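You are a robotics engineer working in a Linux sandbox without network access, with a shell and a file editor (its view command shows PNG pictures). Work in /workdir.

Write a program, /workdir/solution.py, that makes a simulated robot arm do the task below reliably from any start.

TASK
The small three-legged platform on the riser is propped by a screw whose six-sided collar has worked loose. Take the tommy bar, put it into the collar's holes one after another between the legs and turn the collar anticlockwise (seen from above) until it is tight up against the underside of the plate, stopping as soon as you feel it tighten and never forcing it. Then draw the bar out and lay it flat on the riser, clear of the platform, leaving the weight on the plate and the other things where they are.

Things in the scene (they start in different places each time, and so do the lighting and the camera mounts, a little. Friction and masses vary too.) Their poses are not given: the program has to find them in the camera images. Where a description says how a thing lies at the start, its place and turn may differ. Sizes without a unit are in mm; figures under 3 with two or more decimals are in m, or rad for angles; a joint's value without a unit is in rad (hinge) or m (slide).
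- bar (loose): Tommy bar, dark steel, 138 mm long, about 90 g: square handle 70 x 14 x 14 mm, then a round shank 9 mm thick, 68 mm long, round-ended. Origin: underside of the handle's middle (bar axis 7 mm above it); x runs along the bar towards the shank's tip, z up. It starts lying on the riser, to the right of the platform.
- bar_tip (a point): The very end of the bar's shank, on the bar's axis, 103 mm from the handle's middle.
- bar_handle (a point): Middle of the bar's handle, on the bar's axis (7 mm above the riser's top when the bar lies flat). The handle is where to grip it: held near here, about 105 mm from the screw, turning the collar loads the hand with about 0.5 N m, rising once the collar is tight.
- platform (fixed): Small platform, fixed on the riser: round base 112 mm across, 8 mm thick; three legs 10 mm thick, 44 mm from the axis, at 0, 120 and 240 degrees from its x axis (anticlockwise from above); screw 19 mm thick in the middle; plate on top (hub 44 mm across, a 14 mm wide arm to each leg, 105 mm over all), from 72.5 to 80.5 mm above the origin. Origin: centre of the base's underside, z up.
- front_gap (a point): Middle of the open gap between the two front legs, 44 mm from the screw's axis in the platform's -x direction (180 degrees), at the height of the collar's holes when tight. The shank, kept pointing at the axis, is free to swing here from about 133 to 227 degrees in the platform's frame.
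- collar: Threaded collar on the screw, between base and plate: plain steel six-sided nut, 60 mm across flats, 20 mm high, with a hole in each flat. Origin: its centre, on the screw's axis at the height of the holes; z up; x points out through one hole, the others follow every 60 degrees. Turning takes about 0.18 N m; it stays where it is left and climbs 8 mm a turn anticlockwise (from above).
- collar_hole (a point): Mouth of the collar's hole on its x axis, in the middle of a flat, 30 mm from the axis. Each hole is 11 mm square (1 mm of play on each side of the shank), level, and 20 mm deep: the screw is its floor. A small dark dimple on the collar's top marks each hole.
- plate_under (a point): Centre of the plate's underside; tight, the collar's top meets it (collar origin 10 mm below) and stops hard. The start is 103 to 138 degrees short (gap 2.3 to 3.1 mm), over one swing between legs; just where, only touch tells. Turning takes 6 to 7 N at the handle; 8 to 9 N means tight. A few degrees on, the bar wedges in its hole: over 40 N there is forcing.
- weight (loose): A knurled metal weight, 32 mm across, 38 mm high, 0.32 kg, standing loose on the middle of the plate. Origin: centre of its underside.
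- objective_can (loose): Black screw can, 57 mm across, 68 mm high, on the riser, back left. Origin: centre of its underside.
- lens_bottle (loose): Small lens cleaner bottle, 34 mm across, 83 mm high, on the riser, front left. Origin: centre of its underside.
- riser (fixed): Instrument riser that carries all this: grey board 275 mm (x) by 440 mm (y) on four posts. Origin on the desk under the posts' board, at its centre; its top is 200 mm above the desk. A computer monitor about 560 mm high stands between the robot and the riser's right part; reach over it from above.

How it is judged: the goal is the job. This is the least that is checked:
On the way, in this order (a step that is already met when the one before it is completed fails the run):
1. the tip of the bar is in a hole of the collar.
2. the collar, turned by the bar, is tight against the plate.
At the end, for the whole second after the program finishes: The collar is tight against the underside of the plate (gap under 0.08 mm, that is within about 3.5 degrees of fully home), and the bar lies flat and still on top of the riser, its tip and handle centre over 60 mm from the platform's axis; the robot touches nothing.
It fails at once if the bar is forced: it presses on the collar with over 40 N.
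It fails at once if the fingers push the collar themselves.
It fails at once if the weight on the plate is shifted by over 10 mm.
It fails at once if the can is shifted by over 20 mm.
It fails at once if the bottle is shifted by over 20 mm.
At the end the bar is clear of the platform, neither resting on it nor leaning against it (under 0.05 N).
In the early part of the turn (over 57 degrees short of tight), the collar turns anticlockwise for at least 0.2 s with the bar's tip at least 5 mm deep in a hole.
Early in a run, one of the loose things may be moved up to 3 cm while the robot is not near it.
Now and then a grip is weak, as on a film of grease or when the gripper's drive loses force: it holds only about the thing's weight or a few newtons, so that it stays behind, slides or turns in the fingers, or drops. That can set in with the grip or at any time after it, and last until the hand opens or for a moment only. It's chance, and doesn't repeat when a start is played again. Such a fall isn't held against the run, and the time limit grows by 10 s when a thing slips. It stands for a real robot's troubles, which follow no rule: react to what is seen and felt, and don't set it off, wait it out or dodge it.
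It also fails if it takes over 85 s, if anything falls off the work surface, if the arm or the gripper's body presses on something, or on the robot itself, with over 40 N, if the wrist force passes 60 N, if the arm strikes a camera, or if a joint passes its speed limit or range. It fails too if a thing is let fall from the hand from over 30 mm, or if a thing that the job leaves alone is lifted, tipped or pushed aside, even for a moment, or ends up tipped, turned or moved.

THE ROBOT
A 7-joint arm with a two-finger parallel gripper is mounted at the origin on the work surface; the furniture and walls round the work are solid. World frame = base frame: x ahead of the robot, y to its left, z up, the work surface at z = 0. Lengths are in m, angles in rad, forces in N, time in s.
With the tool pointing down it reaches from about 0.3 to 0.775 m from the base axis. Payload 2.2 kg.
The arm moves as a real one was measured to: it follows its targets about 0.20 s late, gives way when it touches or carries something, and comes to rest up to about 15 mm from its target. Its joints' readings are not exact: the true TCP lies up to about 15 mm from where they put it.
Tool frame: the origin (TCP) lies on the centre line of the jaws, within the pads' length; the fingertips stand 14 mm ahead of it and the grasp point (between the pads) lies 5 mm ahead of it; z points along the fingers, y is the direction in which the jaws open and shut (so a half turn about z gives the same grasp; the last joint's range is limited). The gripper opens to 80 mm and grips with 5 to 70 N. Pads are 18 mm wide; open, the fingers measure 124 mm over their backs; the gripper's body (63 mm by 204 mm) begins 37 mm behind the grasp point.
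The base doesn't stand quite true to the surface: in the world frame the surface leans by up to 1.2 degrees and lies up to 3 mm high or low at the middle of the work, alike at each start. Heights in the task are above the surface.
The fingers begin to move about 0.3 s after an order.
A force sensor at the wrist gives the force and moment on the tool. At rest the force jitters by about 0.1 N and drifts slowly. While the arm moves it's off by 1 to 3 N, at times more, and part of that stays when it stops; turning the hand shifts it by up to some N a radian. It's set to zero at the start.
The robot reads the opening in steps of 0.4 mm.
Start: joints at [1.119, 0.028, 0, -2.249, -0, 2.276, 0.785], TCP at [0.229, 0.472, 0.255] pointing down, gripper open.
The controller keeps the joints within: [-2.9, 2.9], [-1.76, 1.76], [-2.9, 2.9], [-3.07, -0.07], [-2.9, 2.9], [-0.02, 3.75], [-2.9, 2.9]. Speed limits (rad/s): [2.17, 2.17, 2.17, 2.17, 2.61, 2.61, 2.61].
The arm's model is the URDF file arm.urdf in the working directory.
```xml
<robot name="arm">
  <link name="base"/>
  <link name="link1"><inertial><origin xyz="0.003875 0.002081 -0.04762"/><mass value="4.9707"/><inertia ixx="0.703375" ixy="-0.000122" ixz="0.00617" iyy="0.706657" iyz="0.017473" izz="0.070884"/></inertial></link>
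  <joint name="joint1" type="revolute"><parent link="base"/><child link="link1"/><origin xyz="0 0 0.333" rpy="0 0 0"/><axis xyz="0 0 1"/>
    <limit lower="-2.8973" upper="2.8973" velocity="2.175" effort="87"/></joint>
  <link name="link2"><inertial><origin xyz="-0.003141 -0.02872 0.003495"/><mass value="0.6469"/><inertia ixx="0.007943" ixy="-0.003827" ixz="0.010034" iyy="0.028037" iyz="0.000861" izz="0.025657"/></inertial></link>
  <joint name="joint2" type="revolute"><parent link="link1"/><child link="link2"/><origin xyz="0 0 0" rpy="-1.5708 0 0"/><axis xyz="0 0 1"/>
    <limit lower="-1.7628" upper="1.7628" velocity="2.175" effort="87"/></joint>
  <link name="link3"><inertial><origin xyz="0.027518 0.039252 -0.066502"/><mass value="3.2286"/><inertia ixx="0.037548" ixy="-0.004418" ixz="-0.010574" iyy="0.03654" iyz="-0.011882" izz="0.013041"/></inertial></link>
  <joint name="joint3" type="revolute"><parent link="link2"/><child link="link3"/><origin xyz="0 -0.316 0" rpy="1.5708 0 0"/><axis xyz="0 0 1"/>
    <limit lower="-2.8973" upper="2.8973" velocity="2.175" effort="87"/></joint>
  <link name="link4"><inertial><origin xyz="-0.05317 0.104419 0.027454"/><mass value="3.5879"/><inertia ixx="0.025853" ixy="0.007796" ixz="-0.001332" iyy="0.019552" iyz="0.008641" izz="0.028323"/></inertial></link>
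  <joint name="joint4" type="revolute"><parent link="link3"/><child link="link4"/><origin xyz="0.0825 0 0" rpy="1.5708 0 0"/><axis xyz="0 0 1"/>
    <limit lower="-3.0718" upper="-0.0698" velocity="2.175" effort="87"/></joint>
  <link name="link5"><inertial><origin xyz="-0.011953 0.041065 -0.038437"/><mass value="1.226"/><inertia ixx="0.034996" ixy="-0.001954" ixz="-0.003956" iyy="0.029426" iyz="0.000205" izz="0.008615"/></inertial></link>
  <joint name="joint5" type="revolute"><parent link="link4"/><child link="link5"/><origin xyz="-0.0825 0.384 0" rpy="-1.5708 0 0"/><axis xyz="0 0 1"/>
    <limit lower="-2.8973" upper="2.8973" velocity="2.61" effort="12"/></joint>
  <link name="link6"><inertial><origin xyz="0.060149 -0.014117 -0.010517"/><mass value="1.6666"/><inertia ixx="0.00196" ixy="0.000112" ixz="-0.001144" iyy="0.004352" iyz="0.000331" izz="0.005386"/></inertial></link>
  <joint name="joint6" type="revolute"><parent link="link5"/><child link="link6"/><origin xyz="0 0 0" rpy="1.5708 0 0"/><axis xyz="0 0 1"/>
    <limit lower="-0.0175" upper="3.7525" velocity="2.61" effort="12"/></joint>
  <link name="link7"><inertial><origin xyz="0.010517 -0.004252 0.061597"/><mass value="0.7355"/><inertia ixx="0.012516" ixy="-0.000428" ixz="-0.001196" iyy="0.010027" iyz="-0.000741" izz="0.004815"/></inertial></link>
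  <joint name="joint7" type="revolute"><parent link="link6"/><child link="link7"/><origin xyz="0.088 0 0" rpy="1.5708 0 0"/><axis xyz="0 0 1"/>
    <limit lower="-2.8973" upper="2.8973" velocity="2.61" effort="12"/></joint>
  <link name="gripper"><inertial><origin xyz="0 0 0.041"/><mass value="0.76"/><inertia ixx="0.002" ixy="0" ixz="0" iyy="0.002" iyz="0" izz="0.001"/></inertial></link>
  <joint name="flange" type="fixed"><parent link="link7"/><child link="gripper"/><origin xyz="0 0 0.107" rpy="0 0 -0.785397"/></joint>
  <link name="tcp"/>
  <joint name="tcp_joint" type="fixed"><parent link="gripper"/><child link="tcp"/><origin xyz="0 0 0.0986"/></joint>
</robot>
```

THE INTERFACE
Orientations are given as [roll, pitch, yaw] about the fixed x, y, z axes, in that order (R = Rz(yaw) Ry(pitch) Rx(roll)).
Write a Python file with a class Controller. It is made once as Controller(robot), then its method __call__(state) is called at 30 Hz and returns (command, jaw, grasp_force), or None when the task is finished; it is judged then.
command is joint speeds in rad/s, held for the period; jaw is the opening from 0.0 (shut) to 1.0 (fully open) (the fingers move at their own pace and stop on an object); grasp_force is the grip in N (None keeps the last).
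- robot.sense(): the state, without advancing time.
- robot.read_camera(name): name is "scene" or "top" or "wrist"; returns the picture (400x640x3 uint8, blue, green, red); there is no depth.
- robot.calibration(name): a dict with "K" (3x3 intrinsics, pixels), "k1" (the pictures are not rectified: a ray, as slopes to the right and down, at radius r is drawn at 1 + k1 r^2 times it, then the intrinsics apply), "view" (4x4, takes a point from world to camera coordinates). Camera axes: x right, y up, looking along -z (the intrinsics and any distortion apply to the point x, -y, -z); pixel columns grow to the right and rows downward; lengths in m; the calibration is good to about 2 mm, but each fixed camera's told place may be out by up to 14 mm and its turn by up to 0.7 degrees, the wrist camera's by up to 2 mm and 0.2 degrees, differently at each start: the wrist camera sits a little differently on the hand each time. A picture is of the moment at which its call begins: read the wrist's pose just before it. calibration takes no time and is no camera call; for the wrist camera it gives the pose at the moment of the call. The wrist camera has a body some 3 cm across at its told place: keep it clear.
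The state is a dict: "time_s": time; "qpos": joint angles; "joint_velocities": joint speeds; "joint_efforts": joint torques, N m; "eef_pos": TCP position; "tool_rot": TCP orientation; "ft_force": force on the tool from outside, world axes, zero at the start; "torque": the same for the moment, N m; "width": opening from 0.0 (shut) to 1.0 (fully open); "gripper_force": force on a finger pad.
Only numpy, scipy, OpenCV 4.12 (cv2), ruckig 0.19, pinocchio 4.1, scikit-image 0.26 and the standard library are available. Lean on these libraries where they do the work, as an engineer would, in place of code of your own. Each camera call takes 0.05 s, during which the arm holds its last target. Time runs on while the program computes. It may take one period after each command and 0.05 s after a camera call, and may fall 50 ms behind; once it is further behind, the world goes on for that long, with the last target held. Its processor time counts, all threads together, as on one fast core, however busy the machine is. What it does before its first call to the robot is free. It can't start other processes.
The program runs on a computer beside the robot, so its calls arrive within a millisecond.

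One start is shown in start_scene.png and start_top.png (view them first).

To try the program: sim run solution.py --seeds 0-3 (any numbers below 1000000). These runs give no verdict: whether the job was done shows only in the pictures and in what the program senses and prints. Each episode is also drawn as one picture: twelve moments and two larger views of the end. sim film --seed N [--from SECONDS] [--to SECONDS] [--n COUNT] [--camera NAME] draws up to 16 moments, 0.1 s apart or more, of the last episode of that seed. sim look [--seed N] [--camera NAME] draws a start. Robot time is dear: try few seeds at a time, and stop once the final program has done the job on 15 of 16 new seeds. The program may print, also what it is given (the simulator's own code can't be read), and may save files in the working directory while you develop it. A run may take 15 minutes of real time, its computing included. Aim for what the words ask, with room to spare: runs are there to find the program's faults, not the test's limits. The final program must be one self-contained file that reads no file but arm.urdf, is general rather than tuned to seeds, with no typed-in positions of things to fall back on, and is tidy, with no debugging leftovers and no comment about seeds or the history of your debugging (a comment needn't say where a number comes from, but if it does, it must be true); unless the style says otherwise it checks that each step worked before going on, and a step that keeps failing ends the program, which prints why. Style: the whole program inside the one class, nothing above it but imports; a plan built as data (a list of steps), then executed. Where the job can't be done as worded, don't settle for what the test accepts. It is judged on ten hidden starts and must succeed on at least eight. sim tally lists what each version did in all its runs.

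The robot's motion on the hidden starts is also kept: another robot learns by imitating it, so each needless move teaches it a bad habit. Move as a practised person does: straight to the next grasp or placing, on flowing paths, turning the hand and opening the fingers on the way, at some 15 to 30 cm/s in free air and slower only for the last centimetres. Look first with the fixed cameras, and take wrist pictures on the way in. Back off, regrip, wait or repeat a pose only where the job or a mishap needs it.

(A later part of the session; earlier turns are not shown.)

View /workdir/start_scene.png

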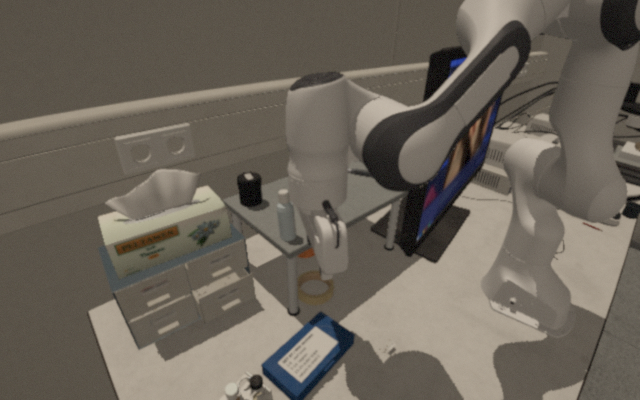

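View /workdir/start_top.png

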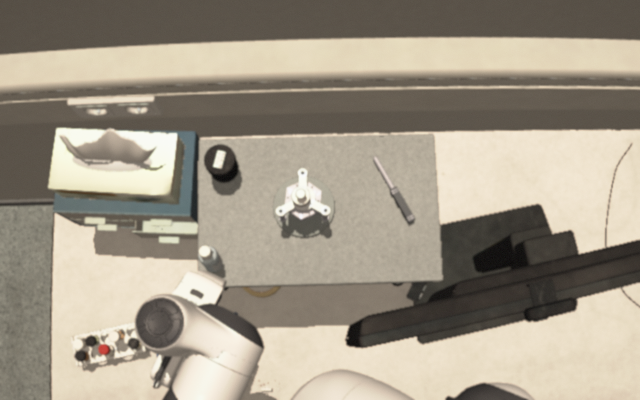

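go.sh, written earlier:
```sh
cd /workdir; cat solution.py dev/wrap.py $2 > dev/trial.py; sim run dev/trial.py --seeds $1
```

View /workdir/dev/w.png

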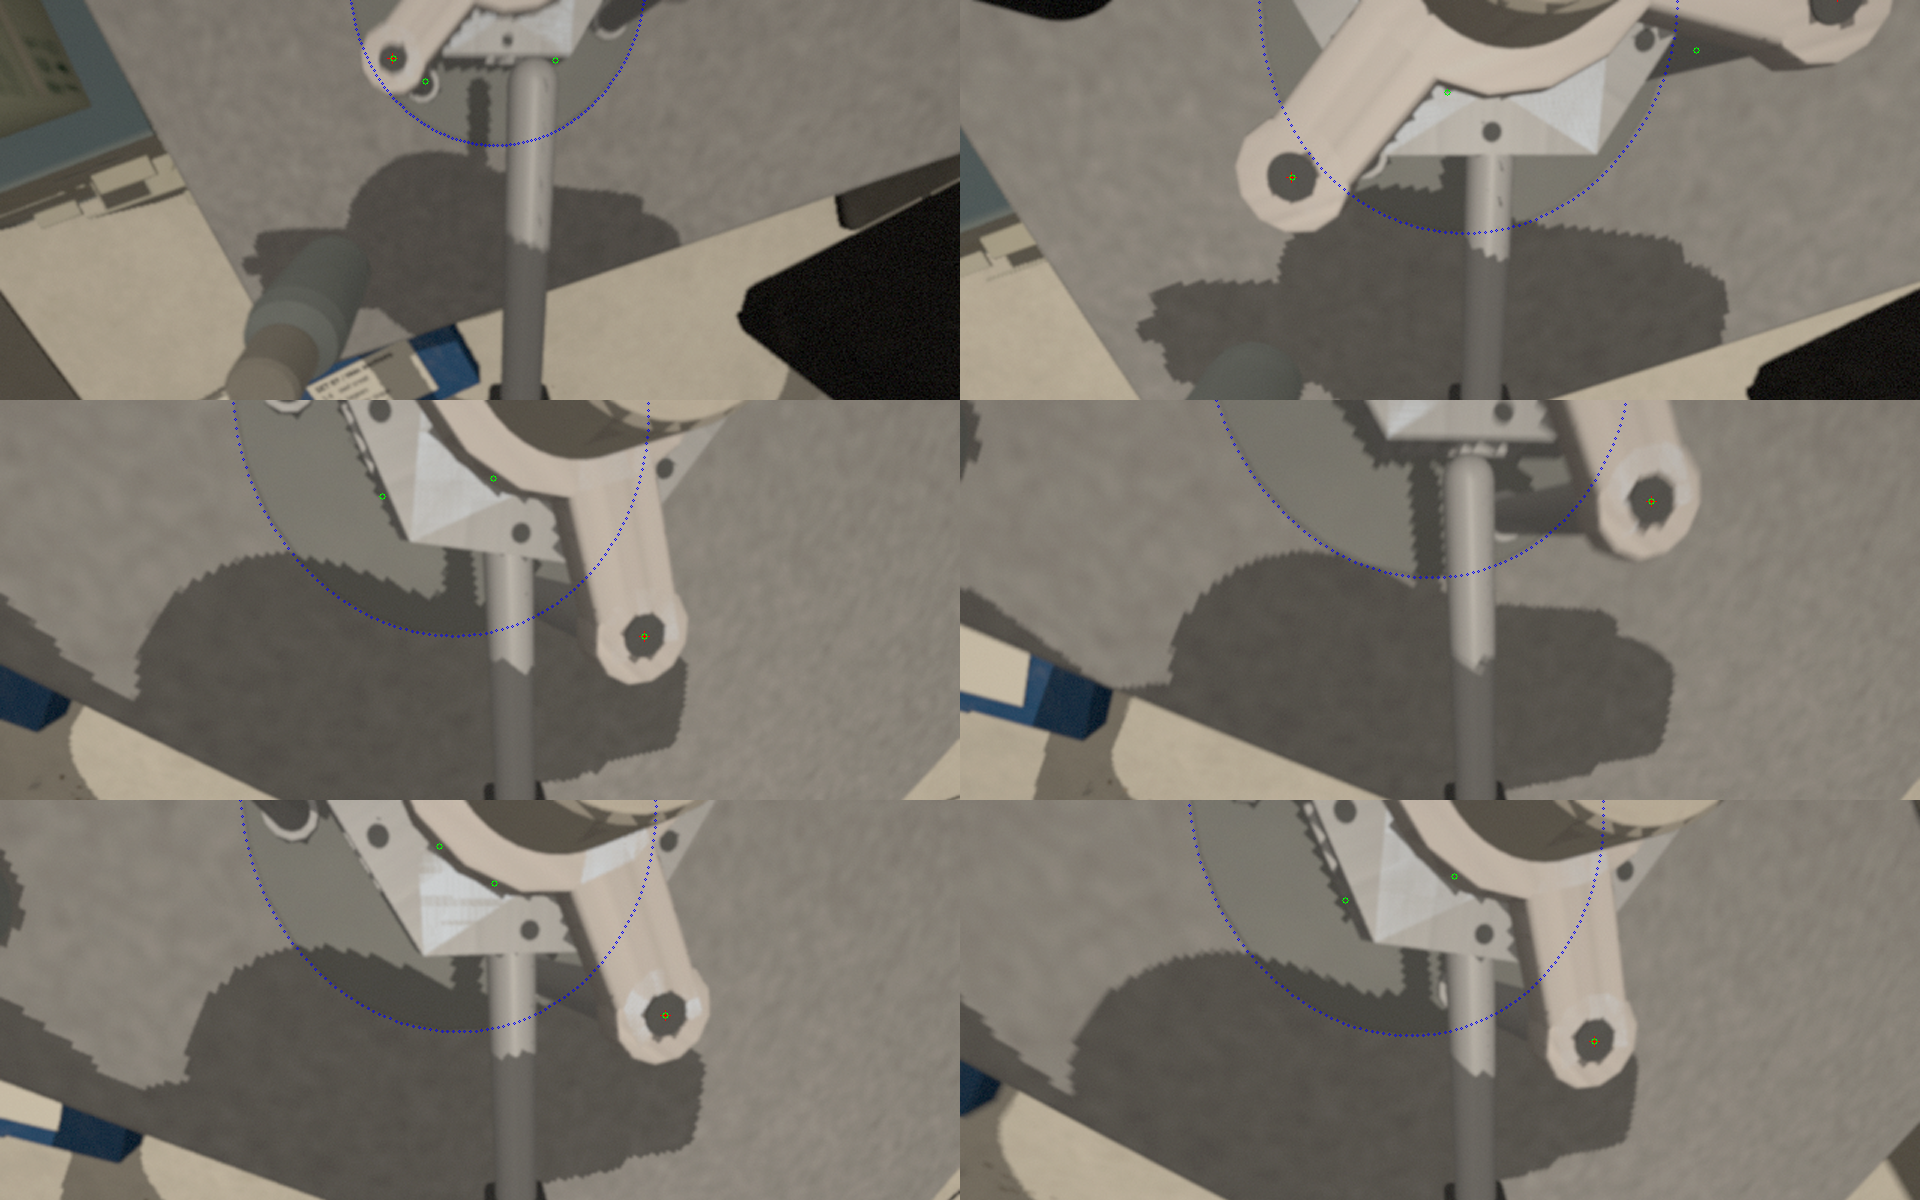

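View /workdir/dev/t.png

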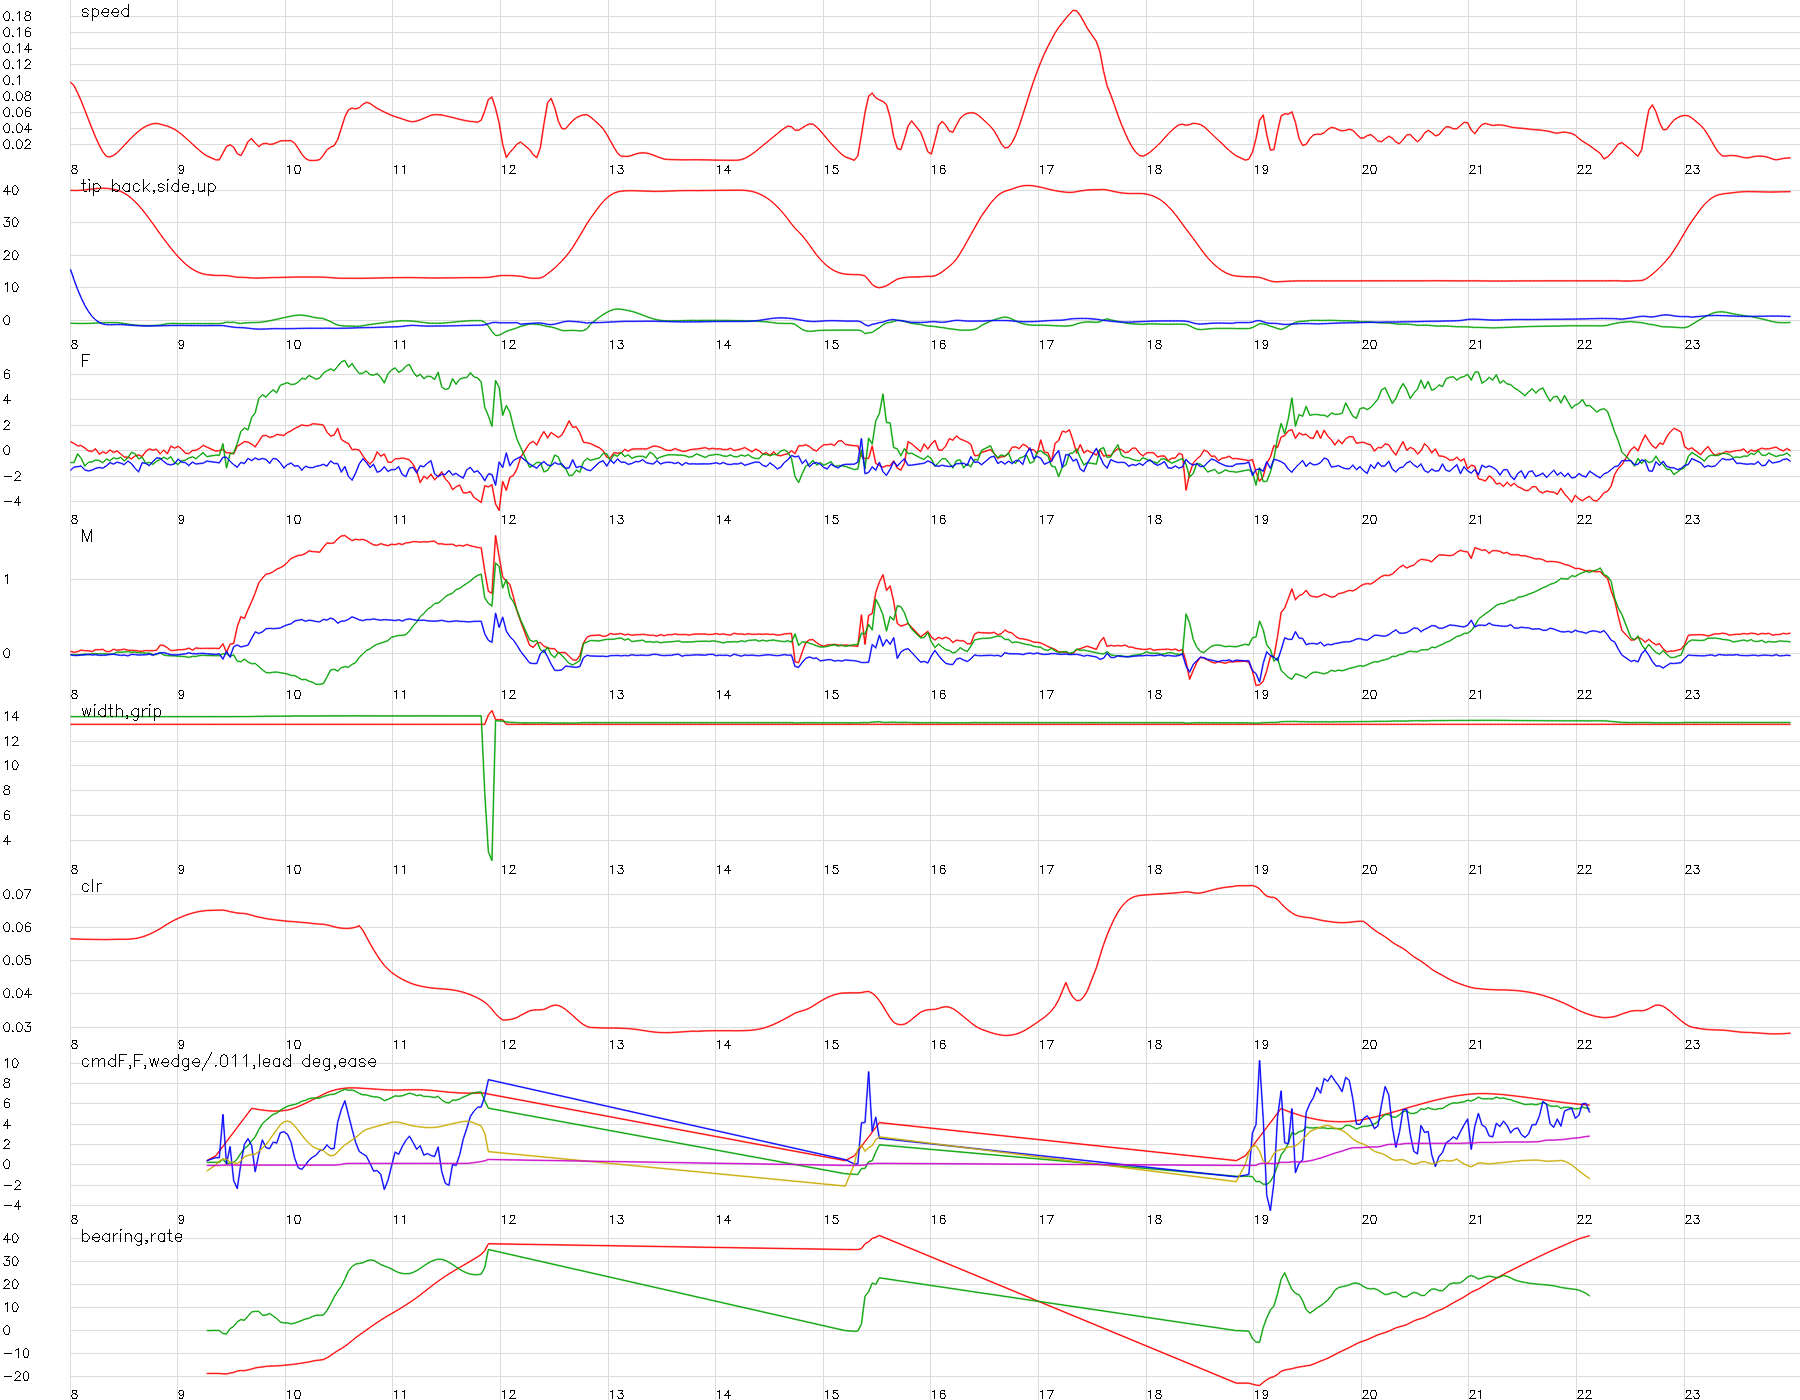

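```bash
cd /workdir && cat > dev/e13.py <<'E'
from dev.ed import Ed
e=Ed()
e.rep("        self._feel()\n","        self._feel(patience=0.25 if push is None else 0.0)\n")
e.rep('''    def _feel(self):
        """Smooths the wrist's load, less the moment of the hand's own weight, and watches the grip."""''','''    def _feel(self, patience):
        """Smooths the wrist's load, less the moment of the hand's own weight, and watches the grip.

        A grip that fails for less than patience is left to the next picture; under load the bar twists at once.
        """''')
e.rep("self.firm_at + 0.25","self.firm_at + patience")
e.rep("[self._change_hole, *swing] * 4","[self._change_hole, *swing] * 6")
e.save()
E
python -m dev.e13; python -m dev.show 16
```

View /workdir/dev/t.png

View /workdir/pics/film_20_35.png

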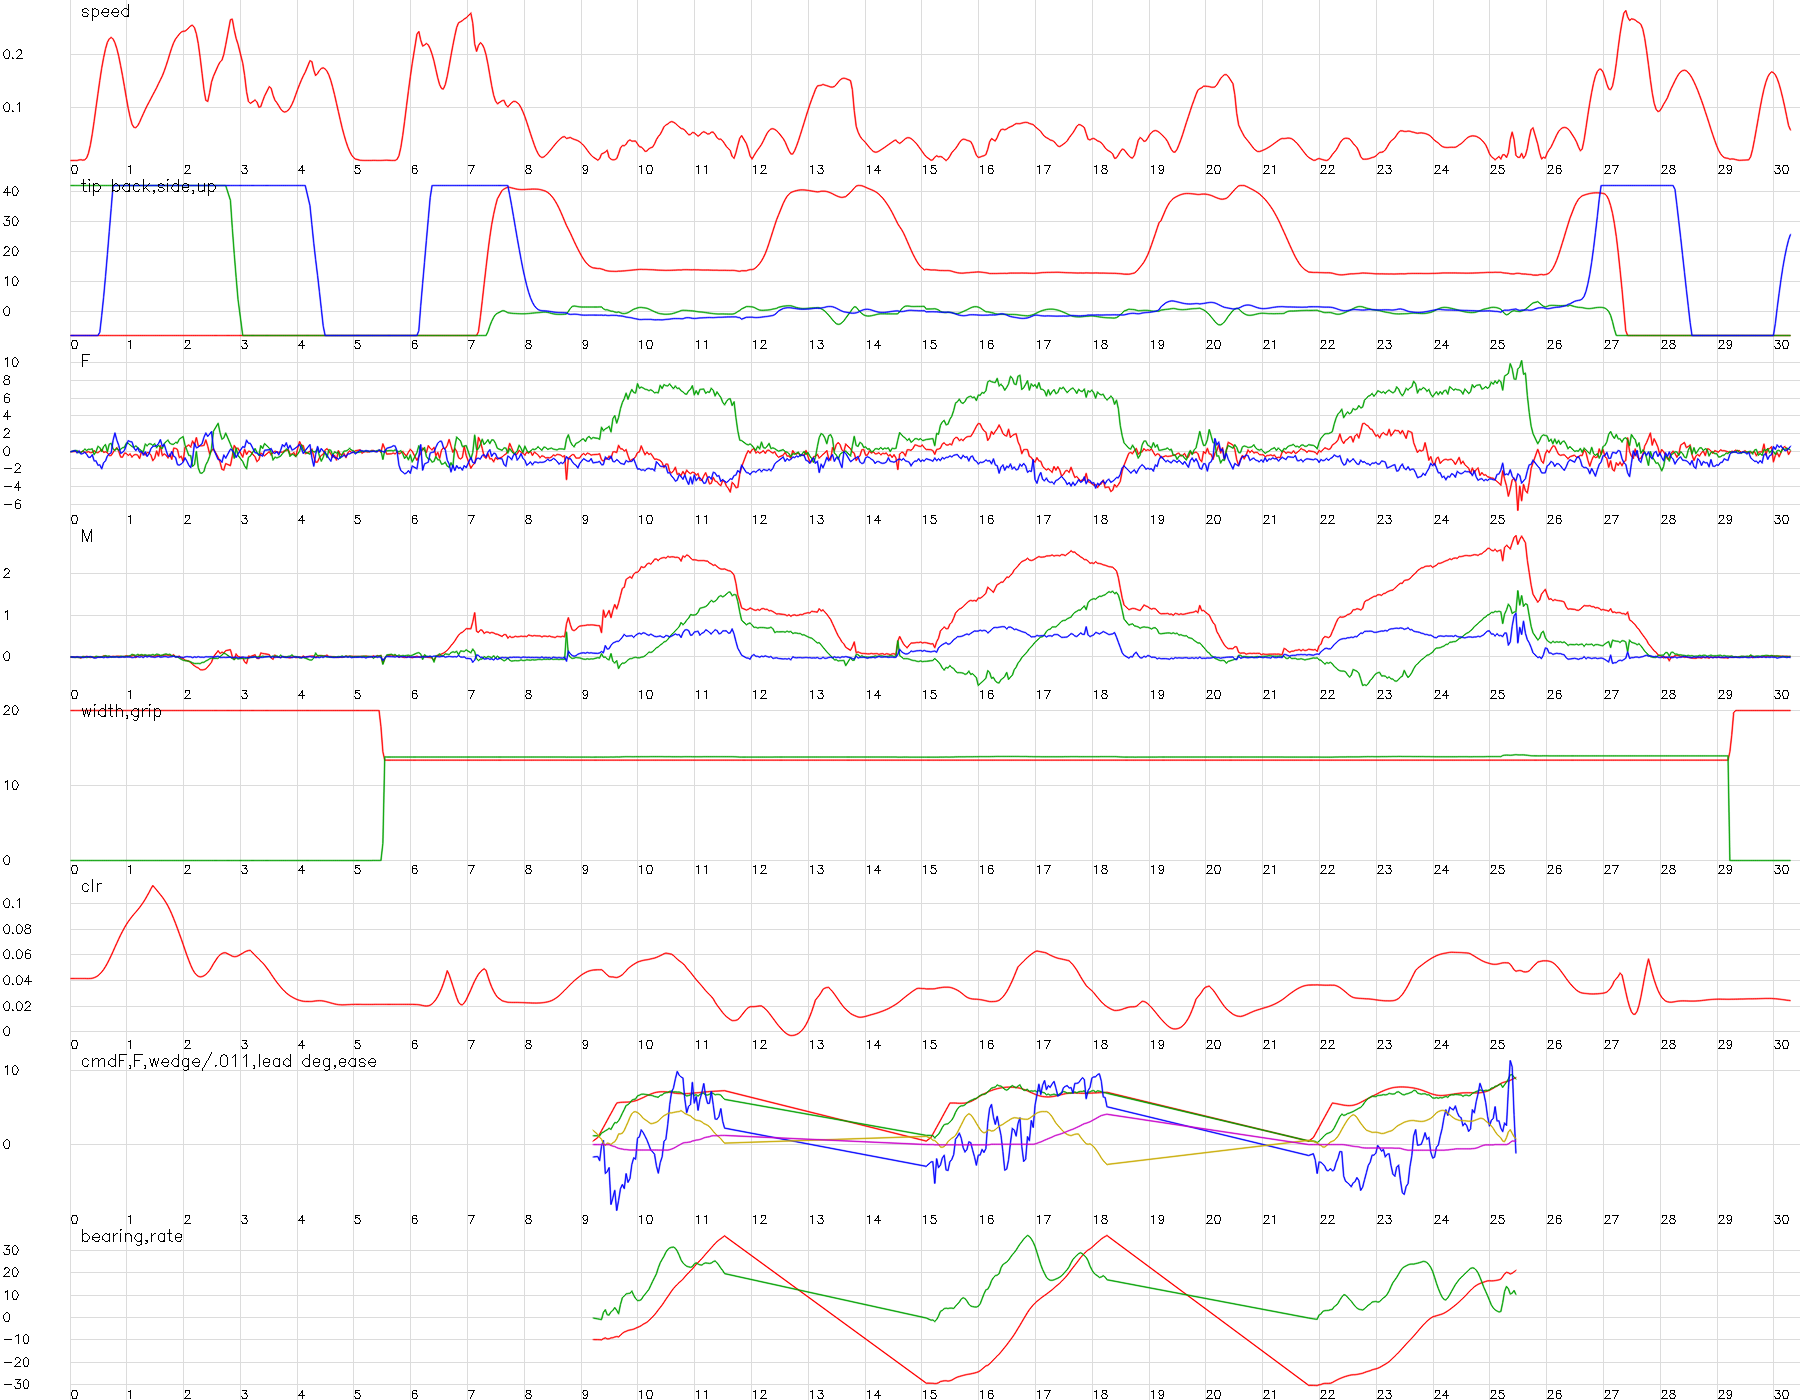

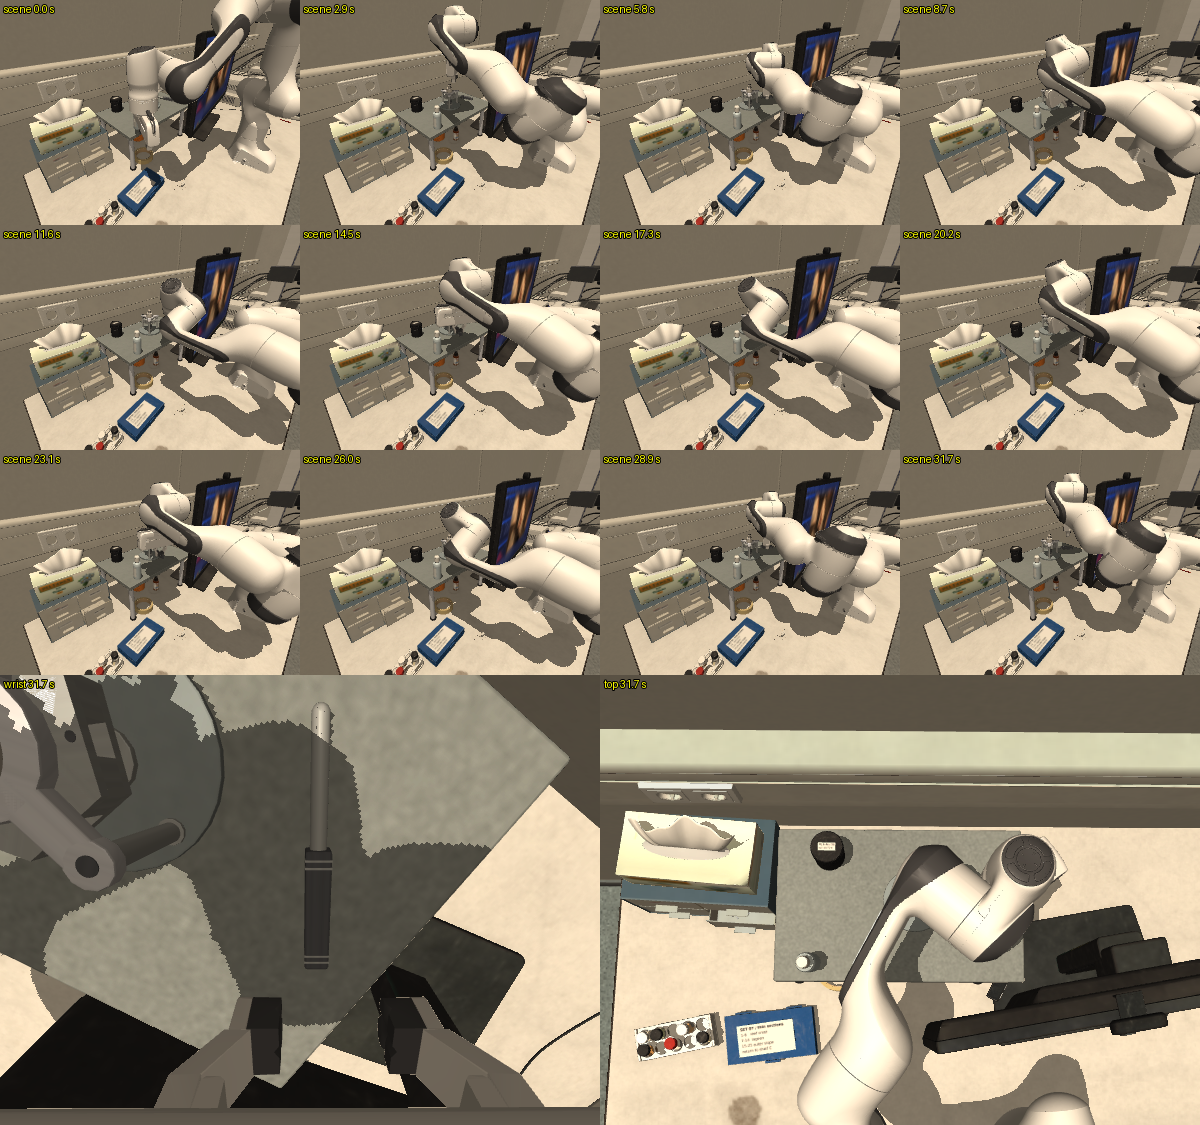

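```bash
cd /workdir && cat > dev/e14.py <<'E'
from dev.ed import Ed
e=Ed()
e.rep('''            yield from self._tick()
        view = yield from self._look()
        meant, tip''','''            yield from self._tick()
        yield from self._tick()
        if self.state["gripper_force"] < 0.995 * self.GRIP_FORCE:
            # Friction bears a part of the grip: the bar is caught a little askew, and settles if the grip is eased.
            for self.grip_force in (self.LIGHT_GRIP, self.GRIP_FORCE):
                yield from self._until(self.now + 0.15)
        view = yield from self._look()
        meant, tip''')
e.save()
E
python -m dev.e14; cat > dev/hC.py <<'E'
def hook(s,st):
    if s.step=='_set_out': s._holes=lambda:None
    if s.step=='_hover': s.__dict__.pop('_holes',None)
def hook2(s,st,c):
    t=st['time_s'];d=t-s.t0
    if not hasattr(s,'ev'): s.ev=[('_change_hole',.7),('_turn',2.4)];s.weak=False
    if s.ev and s.step==s.ev[0][0] and d>s.ev[0][1]:
        k=s.ev.pop(0)[0];print('   >>>',k,round(t,1))
        if k=='_change_hole': s._move(.5,aim=s.goal['aim']+[0,0,-.008])
        else: s.weak=True
    if s.weak and c[1]>.2: s.weak=False
    return (c[0],c[1],5.) if s.weak else c
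E
sh dev/go.sh 35 dev/hC.py && python -m dev.show 19
```

```text
seed 35: ran (31.03 s, 0.75 s of it while the program computed)
  peaks (forces smoothed over 0.04 s; joint_speed as a share of its limit): {'wrist_N': 13.97, 'joint_speed': 0.66}
  printed:
    set_out: the wrist camera has not made out the platform and the collar; recovering.
       see_bar 7.2 True [  -6.9 -130.7    7.2] 18.6 room 59
       see_bar 7.9 True [  -6.6 -131.6    7.1] 17.7 room 60
       >>> _change_hole 17.4
    insert: the bar has not gone into the hole; recovering.
       >>> _turn 23.9
    turn: the grip has gone weak; recovering.
       hanging None
    reach_hanging: the bar does not hang in the hole; recovering.
       see_bar 27.4 False [-93.9 -10.1 161.6] 9.6 room -57
       see_bar 29.2 False [  -6.1 -135.6  154.6] 17.7 room 64
    search: the bar is not to be found on the riser; giving up.
    0.0_survey(0) 0.1_set_out(0) 3.4_hover(0) 6.2_approach(0) 6.3_reach(0) 8.9_grip(0) 9.7_carry(0) 12.2_insert(0) 13.4_turn(0) 16.0_withdraw(39) 16.7_change_hole(39) 18.1_insert(39) 19.1_back_off(39) 20.3_insert(39) 21.5_turn(39) 23.9_hang_up(82) 25.2_let_go(77) 25.6_reach_hanging(77) 26.4_search(77) 29.7_search(77)
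    shifts 10.2:0.06,-0.55 11.1:0.04,-0.40 11.7:0.06,-1.00 13.4:0.05,0.13 16.0:-0.09,0.05 16.7:0.03,-0.21 17.9:0.05,0.00 19.1:-0.13,-0.49 21.5:0.28,-0.01 24.0:-0.22,2.06 24.7:0.41,0.92
    collar 2.7:0[-7.1,-6.1,-7.7] 3.0:0[-7.4,-6.1,-6.3,-7.6] 3.2:0[-6.9,-7.3,-7.3,-6.5] 4.8:-7[0.3,0.6,-0.1,-0.4,-0.1] 6.2:-7[0.3,-0.2,-0.4,0.7] 10.2:-7[] 11.1:-7[0.1,0.4,0.0,1.3,0.3,0.2] 11.7:-7[] 13.4:*-7[] 16.0:*-28[] 16.7:*-28[] 17.9:-28[] 19.1:*-28[] 21.5:*-28[] 24.0:*15[] 24.7:*15[-5.2]
    hold [109.8  -0.4   8.7   0.1   0. ] cal [ 0.1  0.5  0.   0.4 -0.2  1.3  1.6 -0.4 -0.6  0.6 -1.6 -2.  -0.8 -0.2  0.7 -1.5  0.1  2.3 -4.6 -4. ] [446.7 226.2 202.3]
    innov 2.5:3/10.4 2.7:3/2.0 3.0:3/1.2 3.2:3/2.3 4.8:3/2.3 6.2:3/0.2 11.1:2/6.1 16.0:1/7.7 21.5:1/15.9 24.0:1/2.3 24.7:1/1.6
    swing [ 44.  -25.  -28.9  32.3] loose {'can': array([ 82., 154.]), 'bottle': array([-120.,  191.])} monitor [207.9 210.3] [ 13.8 -99. ]
    saved 19
seed 35 drawn, picture: /workdir/pics/film_23_35.png
1 run
```

View /workdir/dev/w.png

View /workdir/dev/t.png

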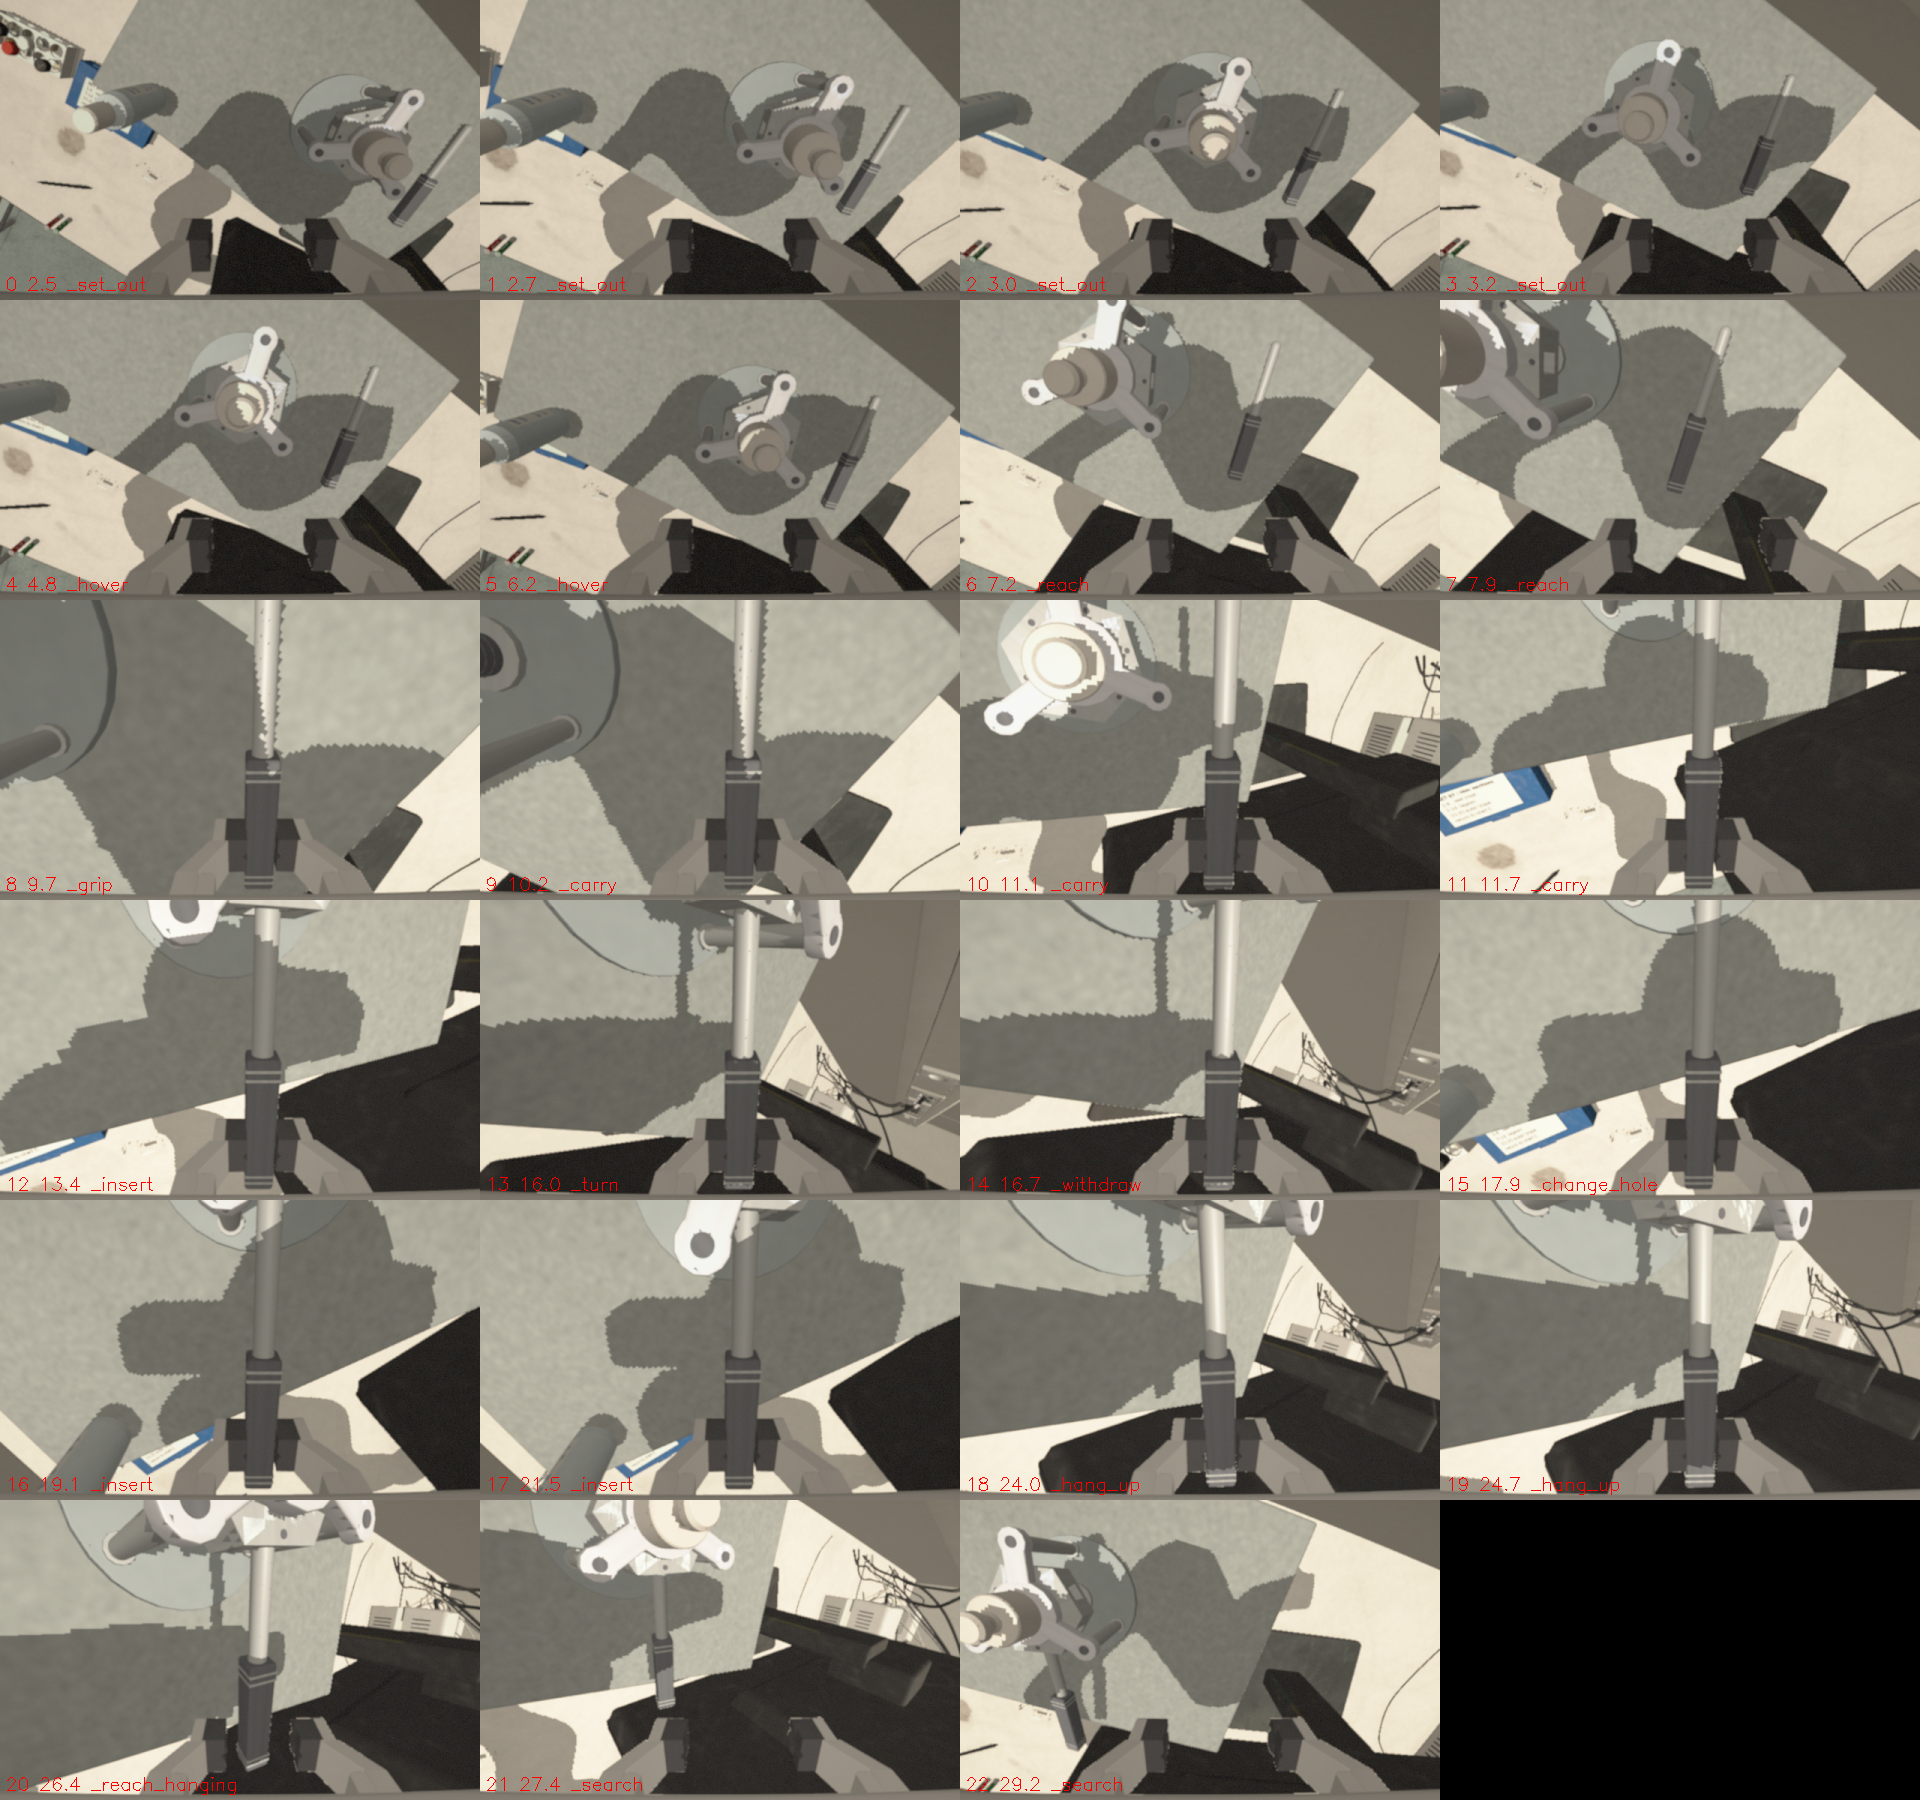

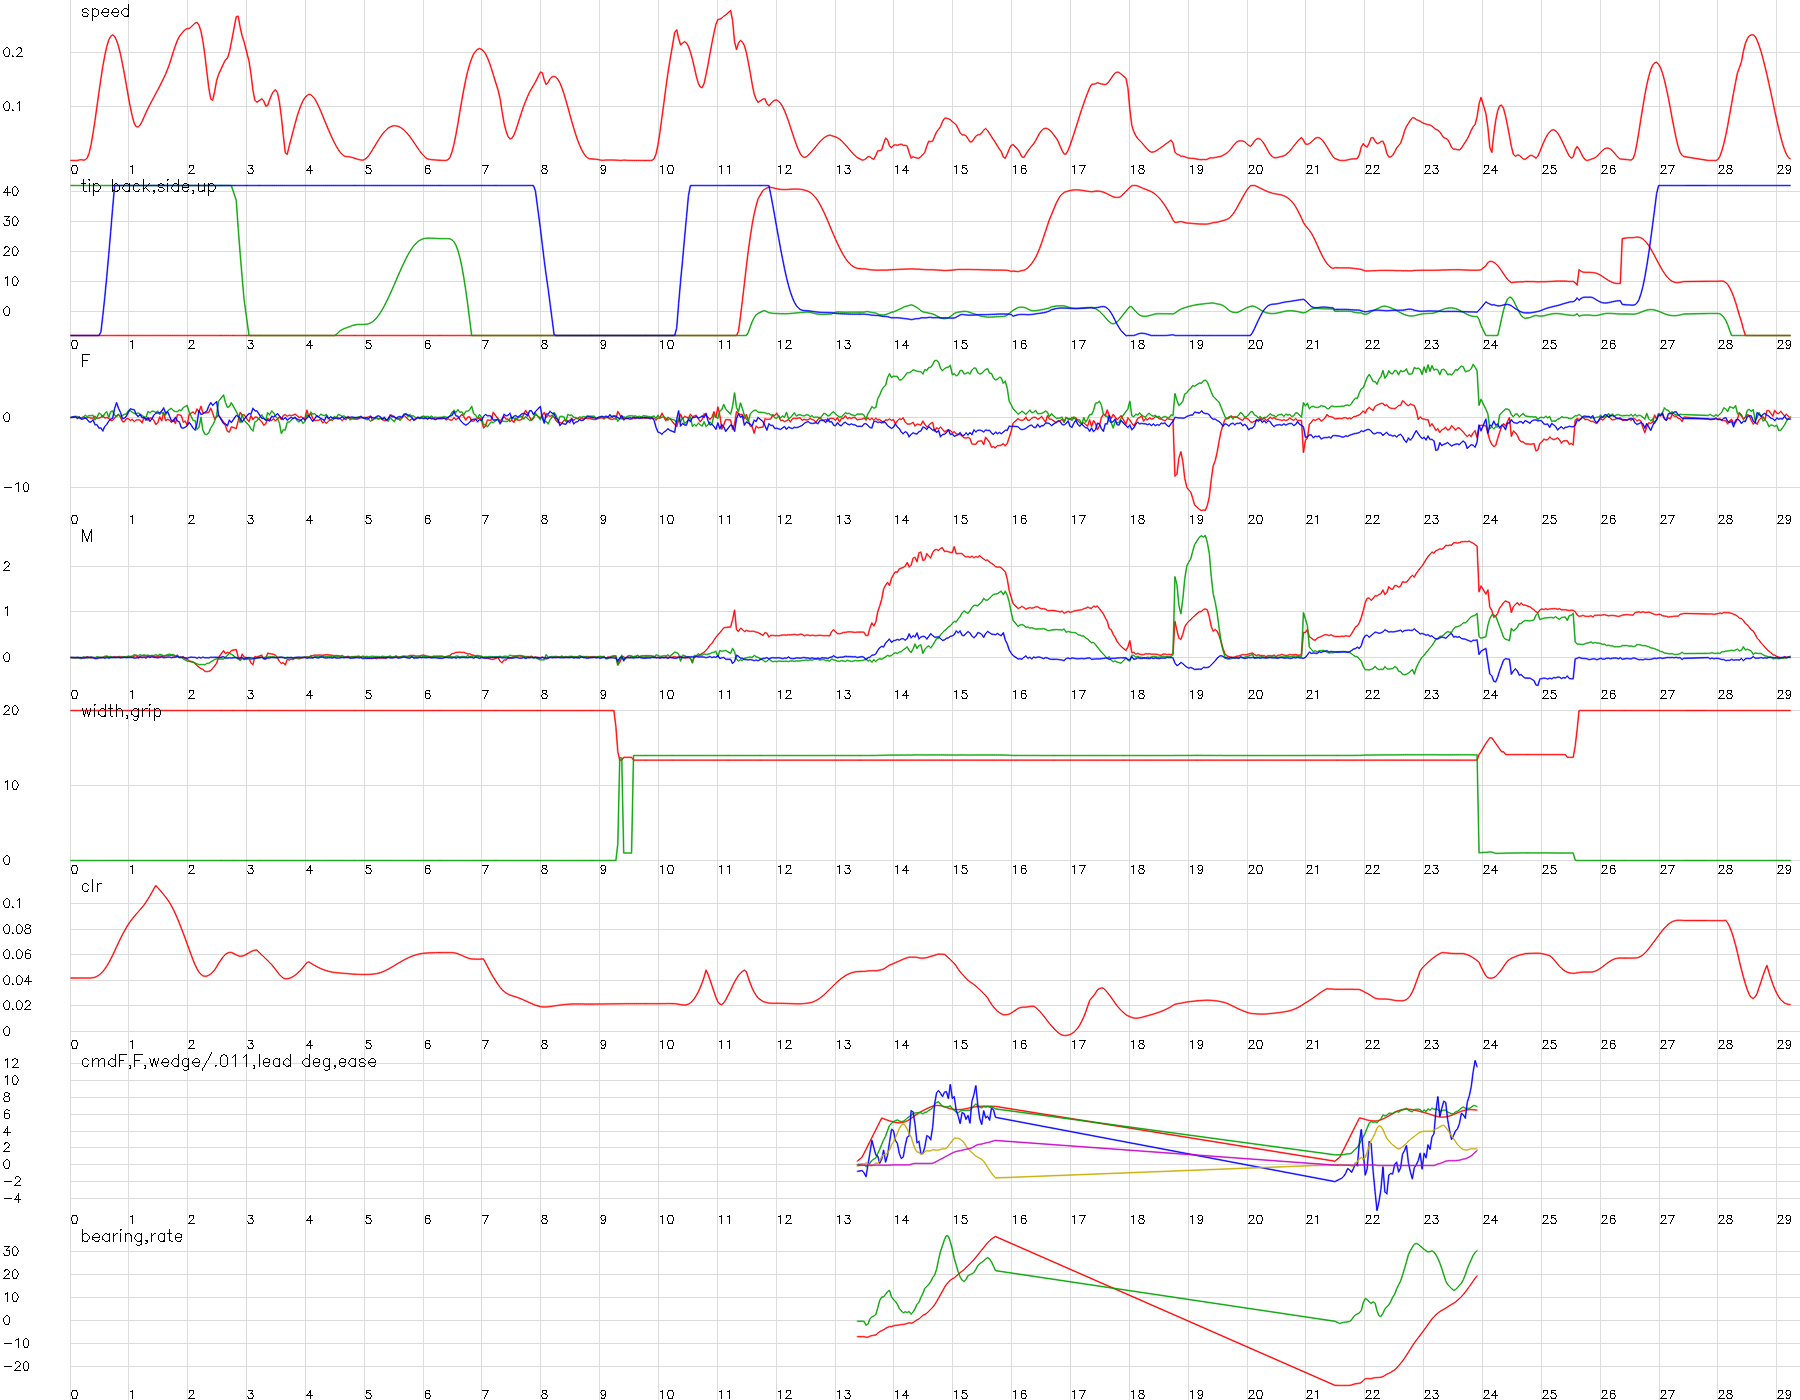

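```bash
cd /workdir && cat > dev/e15.py <<'E'
from dev.ed import Ed
e=Ed()
e.rep('''        lean, pitch          the hand's roll about the bar, and how far the tip is raised
''','''        roll, pitch          the hand's turn to the left about the bar, and the angle by which the tip is raised
        lean                 further roll that sets in as the heading brings the wrist towards the monitor
''')
e.between("    def _pose(self, c):","    def _solve",'''    def _tilt(self, lean, heading):
        """The roll that a lean gives at this heading, and the dip of the tip that goes with the steepest leans."""
        u = np.clip((heading - self.lean_from) / np.radians(45), 0, 1)
        return u * u * (3 - 2 * u) * np.array([lean, 0.45 * max(lean - np.radians(35), 0)])

    def _pose(self, c):
        """The TCP's pose for the coordinates c. The bar dips about the middle of the hole."""
        roll, dip = self._tilt(c["lean"], c["heading"])
        turn = pin.rpy.rpyToMatrix(-roll - c["roll"], dip - c["pitch"], c["heading"])
        tip = c["aim"] - turn[:, 0] * c["back"] - [0, 0, dip * (self.MOUTH_RADIUS + self.TIP_IN) / 2]
        return pin.SE3(turn, tip) * self._held(c["hold"]).inverse()

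''')
e.rep("hold=hold, lean=0.0, pitch=0.0)","hold=hold, lean=0.0, roll=0.0, pitch=0.0)");e.rep("lean=self.lean, pitch=0.0)","lean=self.lean, roll=0.0, pitch=0.0)")
e.rep("def _hanging(self, depth, pitch, askew=0.0):","def _hanging(self, depth, pitch, askew=0.0, rolled=0.0):")
e.rep('''        return dict(aim=aim, heading=self.hole + askew, back=self.MOUTH_RADIUS - depth, pitch=pitch)''','''        roll = self._tilt(self.lean, self.hole)[0] + rolled
        return dict(aim=aim, heading=self.hole + askew, back=self.MOUTH_RADIUS - depth, lean=0.0, roll=roll, pitch=pitch)''')
e.rep("SAG = np.radians(11)","SAG = np.radians(11.5)  # of the bar when it hangs in a hole")
e.between("    def _see_hanging(self","    def _reach_hanging",'''    def _fit_hanging(self, view, rolled):
        """The depth, pitch and skew of a bar that hangs in the hole, rolled by this much, or None if none does."""
        stripes = np.array([[end * self.HANDLE_TO_STRIPES - self.HANDLE_TO_TIP, 0, self.BAR_HALF] for end in (1, -1)])

        def frame(x):
            return self._pose({**self.goal, **self._hanging(*x, rolled)}) * self._held(self.goal["hold"])

        def pixels(x, shifts=0.0):
            return self._project(view._replace(from_work=view.from_work * frame(x)), stripes + shifts).ravel()

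        x = np.array([self.HOLE_DEPTH, self.SAG, 0])
        for reach in (0.02, 0.004):
            shifts = [self._find_stripes(view, frame(x), end, reach, 0.6 * reach) for end in (1, -1)]
            if any(shift is None for shift in shifts):
                return None
            seen = pixels(x, np.array(shifts))
            fit = least_squares(lambda x: pixels(x) - seen, x, x_scale=[0.001, 0.02, 0.02], max_nfev=6)
            x = fit.x
        return x if np.abs(fit.fun).max() < 3 and 0.01 < x[0] < 0.025 and -0.1 < x[1] < 0.45 else None

    def _see_hanging(self, view):
        """The depth, pitch, skew and roll of the hanging bar: the middle of the longest run of rolls that fit."""
        rolls = sorted(np.radians(range(-60, 61, 6)), key=abs)
        fits = sorted((roll, *x) for roll in rolls if (x := self._fit_hanging(view, roll)) is not None)
        if not fits:
            return None
        runs = np.split(fits, 1 + np.nonzero(np.diff([fit[0] for fit in fits]) > np.radians(13))[0])
        return np.roll(np.median(max(runs, key=len), axis=0), -1)

''')
e.save()
E
python -m dev.e15; cat > dev/a28.py <<'E'
from dev.a11 import *
import time
np.set_printoptions(precision=1,suppress=True,linewidth=220)
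for n,i,h,lean,lf in ((19,20,10,44,-25),(9,19,31,0,0),(8,14,-5,0,0),(7,14,-5.6,0,0),(13,24,29.9,35,-25)):
    c,W,log=mk(n);p=[p for p in W if p['step']=='_reach_hanging'][0];c.goal={**p['goal'],'roll':0};c.hole=np.radians(h);c.turned=1.;c.lean,c.lean_from=np.radians([lean,lf])
    print(n,np.degrees(p['goal']['heading']))
    for r in range(-60,61,6):
        x=c._fit_hanging(p['v'],np.radians(r))
        if x is not None: print('   ',r,x*[1e3,57.3,57.3])
    t=time.process_time();x=c._see_hanging(p['v']);print('  ->',x if x is None else x*[1e3,57.3,57.3,57.3],time.process_time()-t)
E
python -m dev.a28
```

```text
19 9.566831003780733
    -30 [20.2 10.3  4.4]
    -24 [20.5 10.1  4.3]
    -18 [20.7  9.9  4.6]
  -> [ 20.5  10.1   4.4 -24. ] 0.04041782100000013
9 31.11557640273629
  -> None 0.04316771300000011
8 -4.241404907546137
    -6 [21.5 10.1  0. ]
    0 [21.6 10.1  0.4]
    6 [21.6 10.   0.9]
  -> [21.6 10.1  0.4  0. ] 0.043631054
7 -5.600259810704469
    0 [17.2 14.7  0.1]
  -> [17.2 14.7  0.1  0. ] 0.028241821000000167
13 29.608056268149582
    -6 [21.1  9.5 -4.5]
    0 [21.2  9.2 -4.1]
    6 [21.2  8.9 -3.7]
    12 [21.2  9.  -4.2]
  -> [21.2  9.1 -4.1  3. ] 0.04860244699999994
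```

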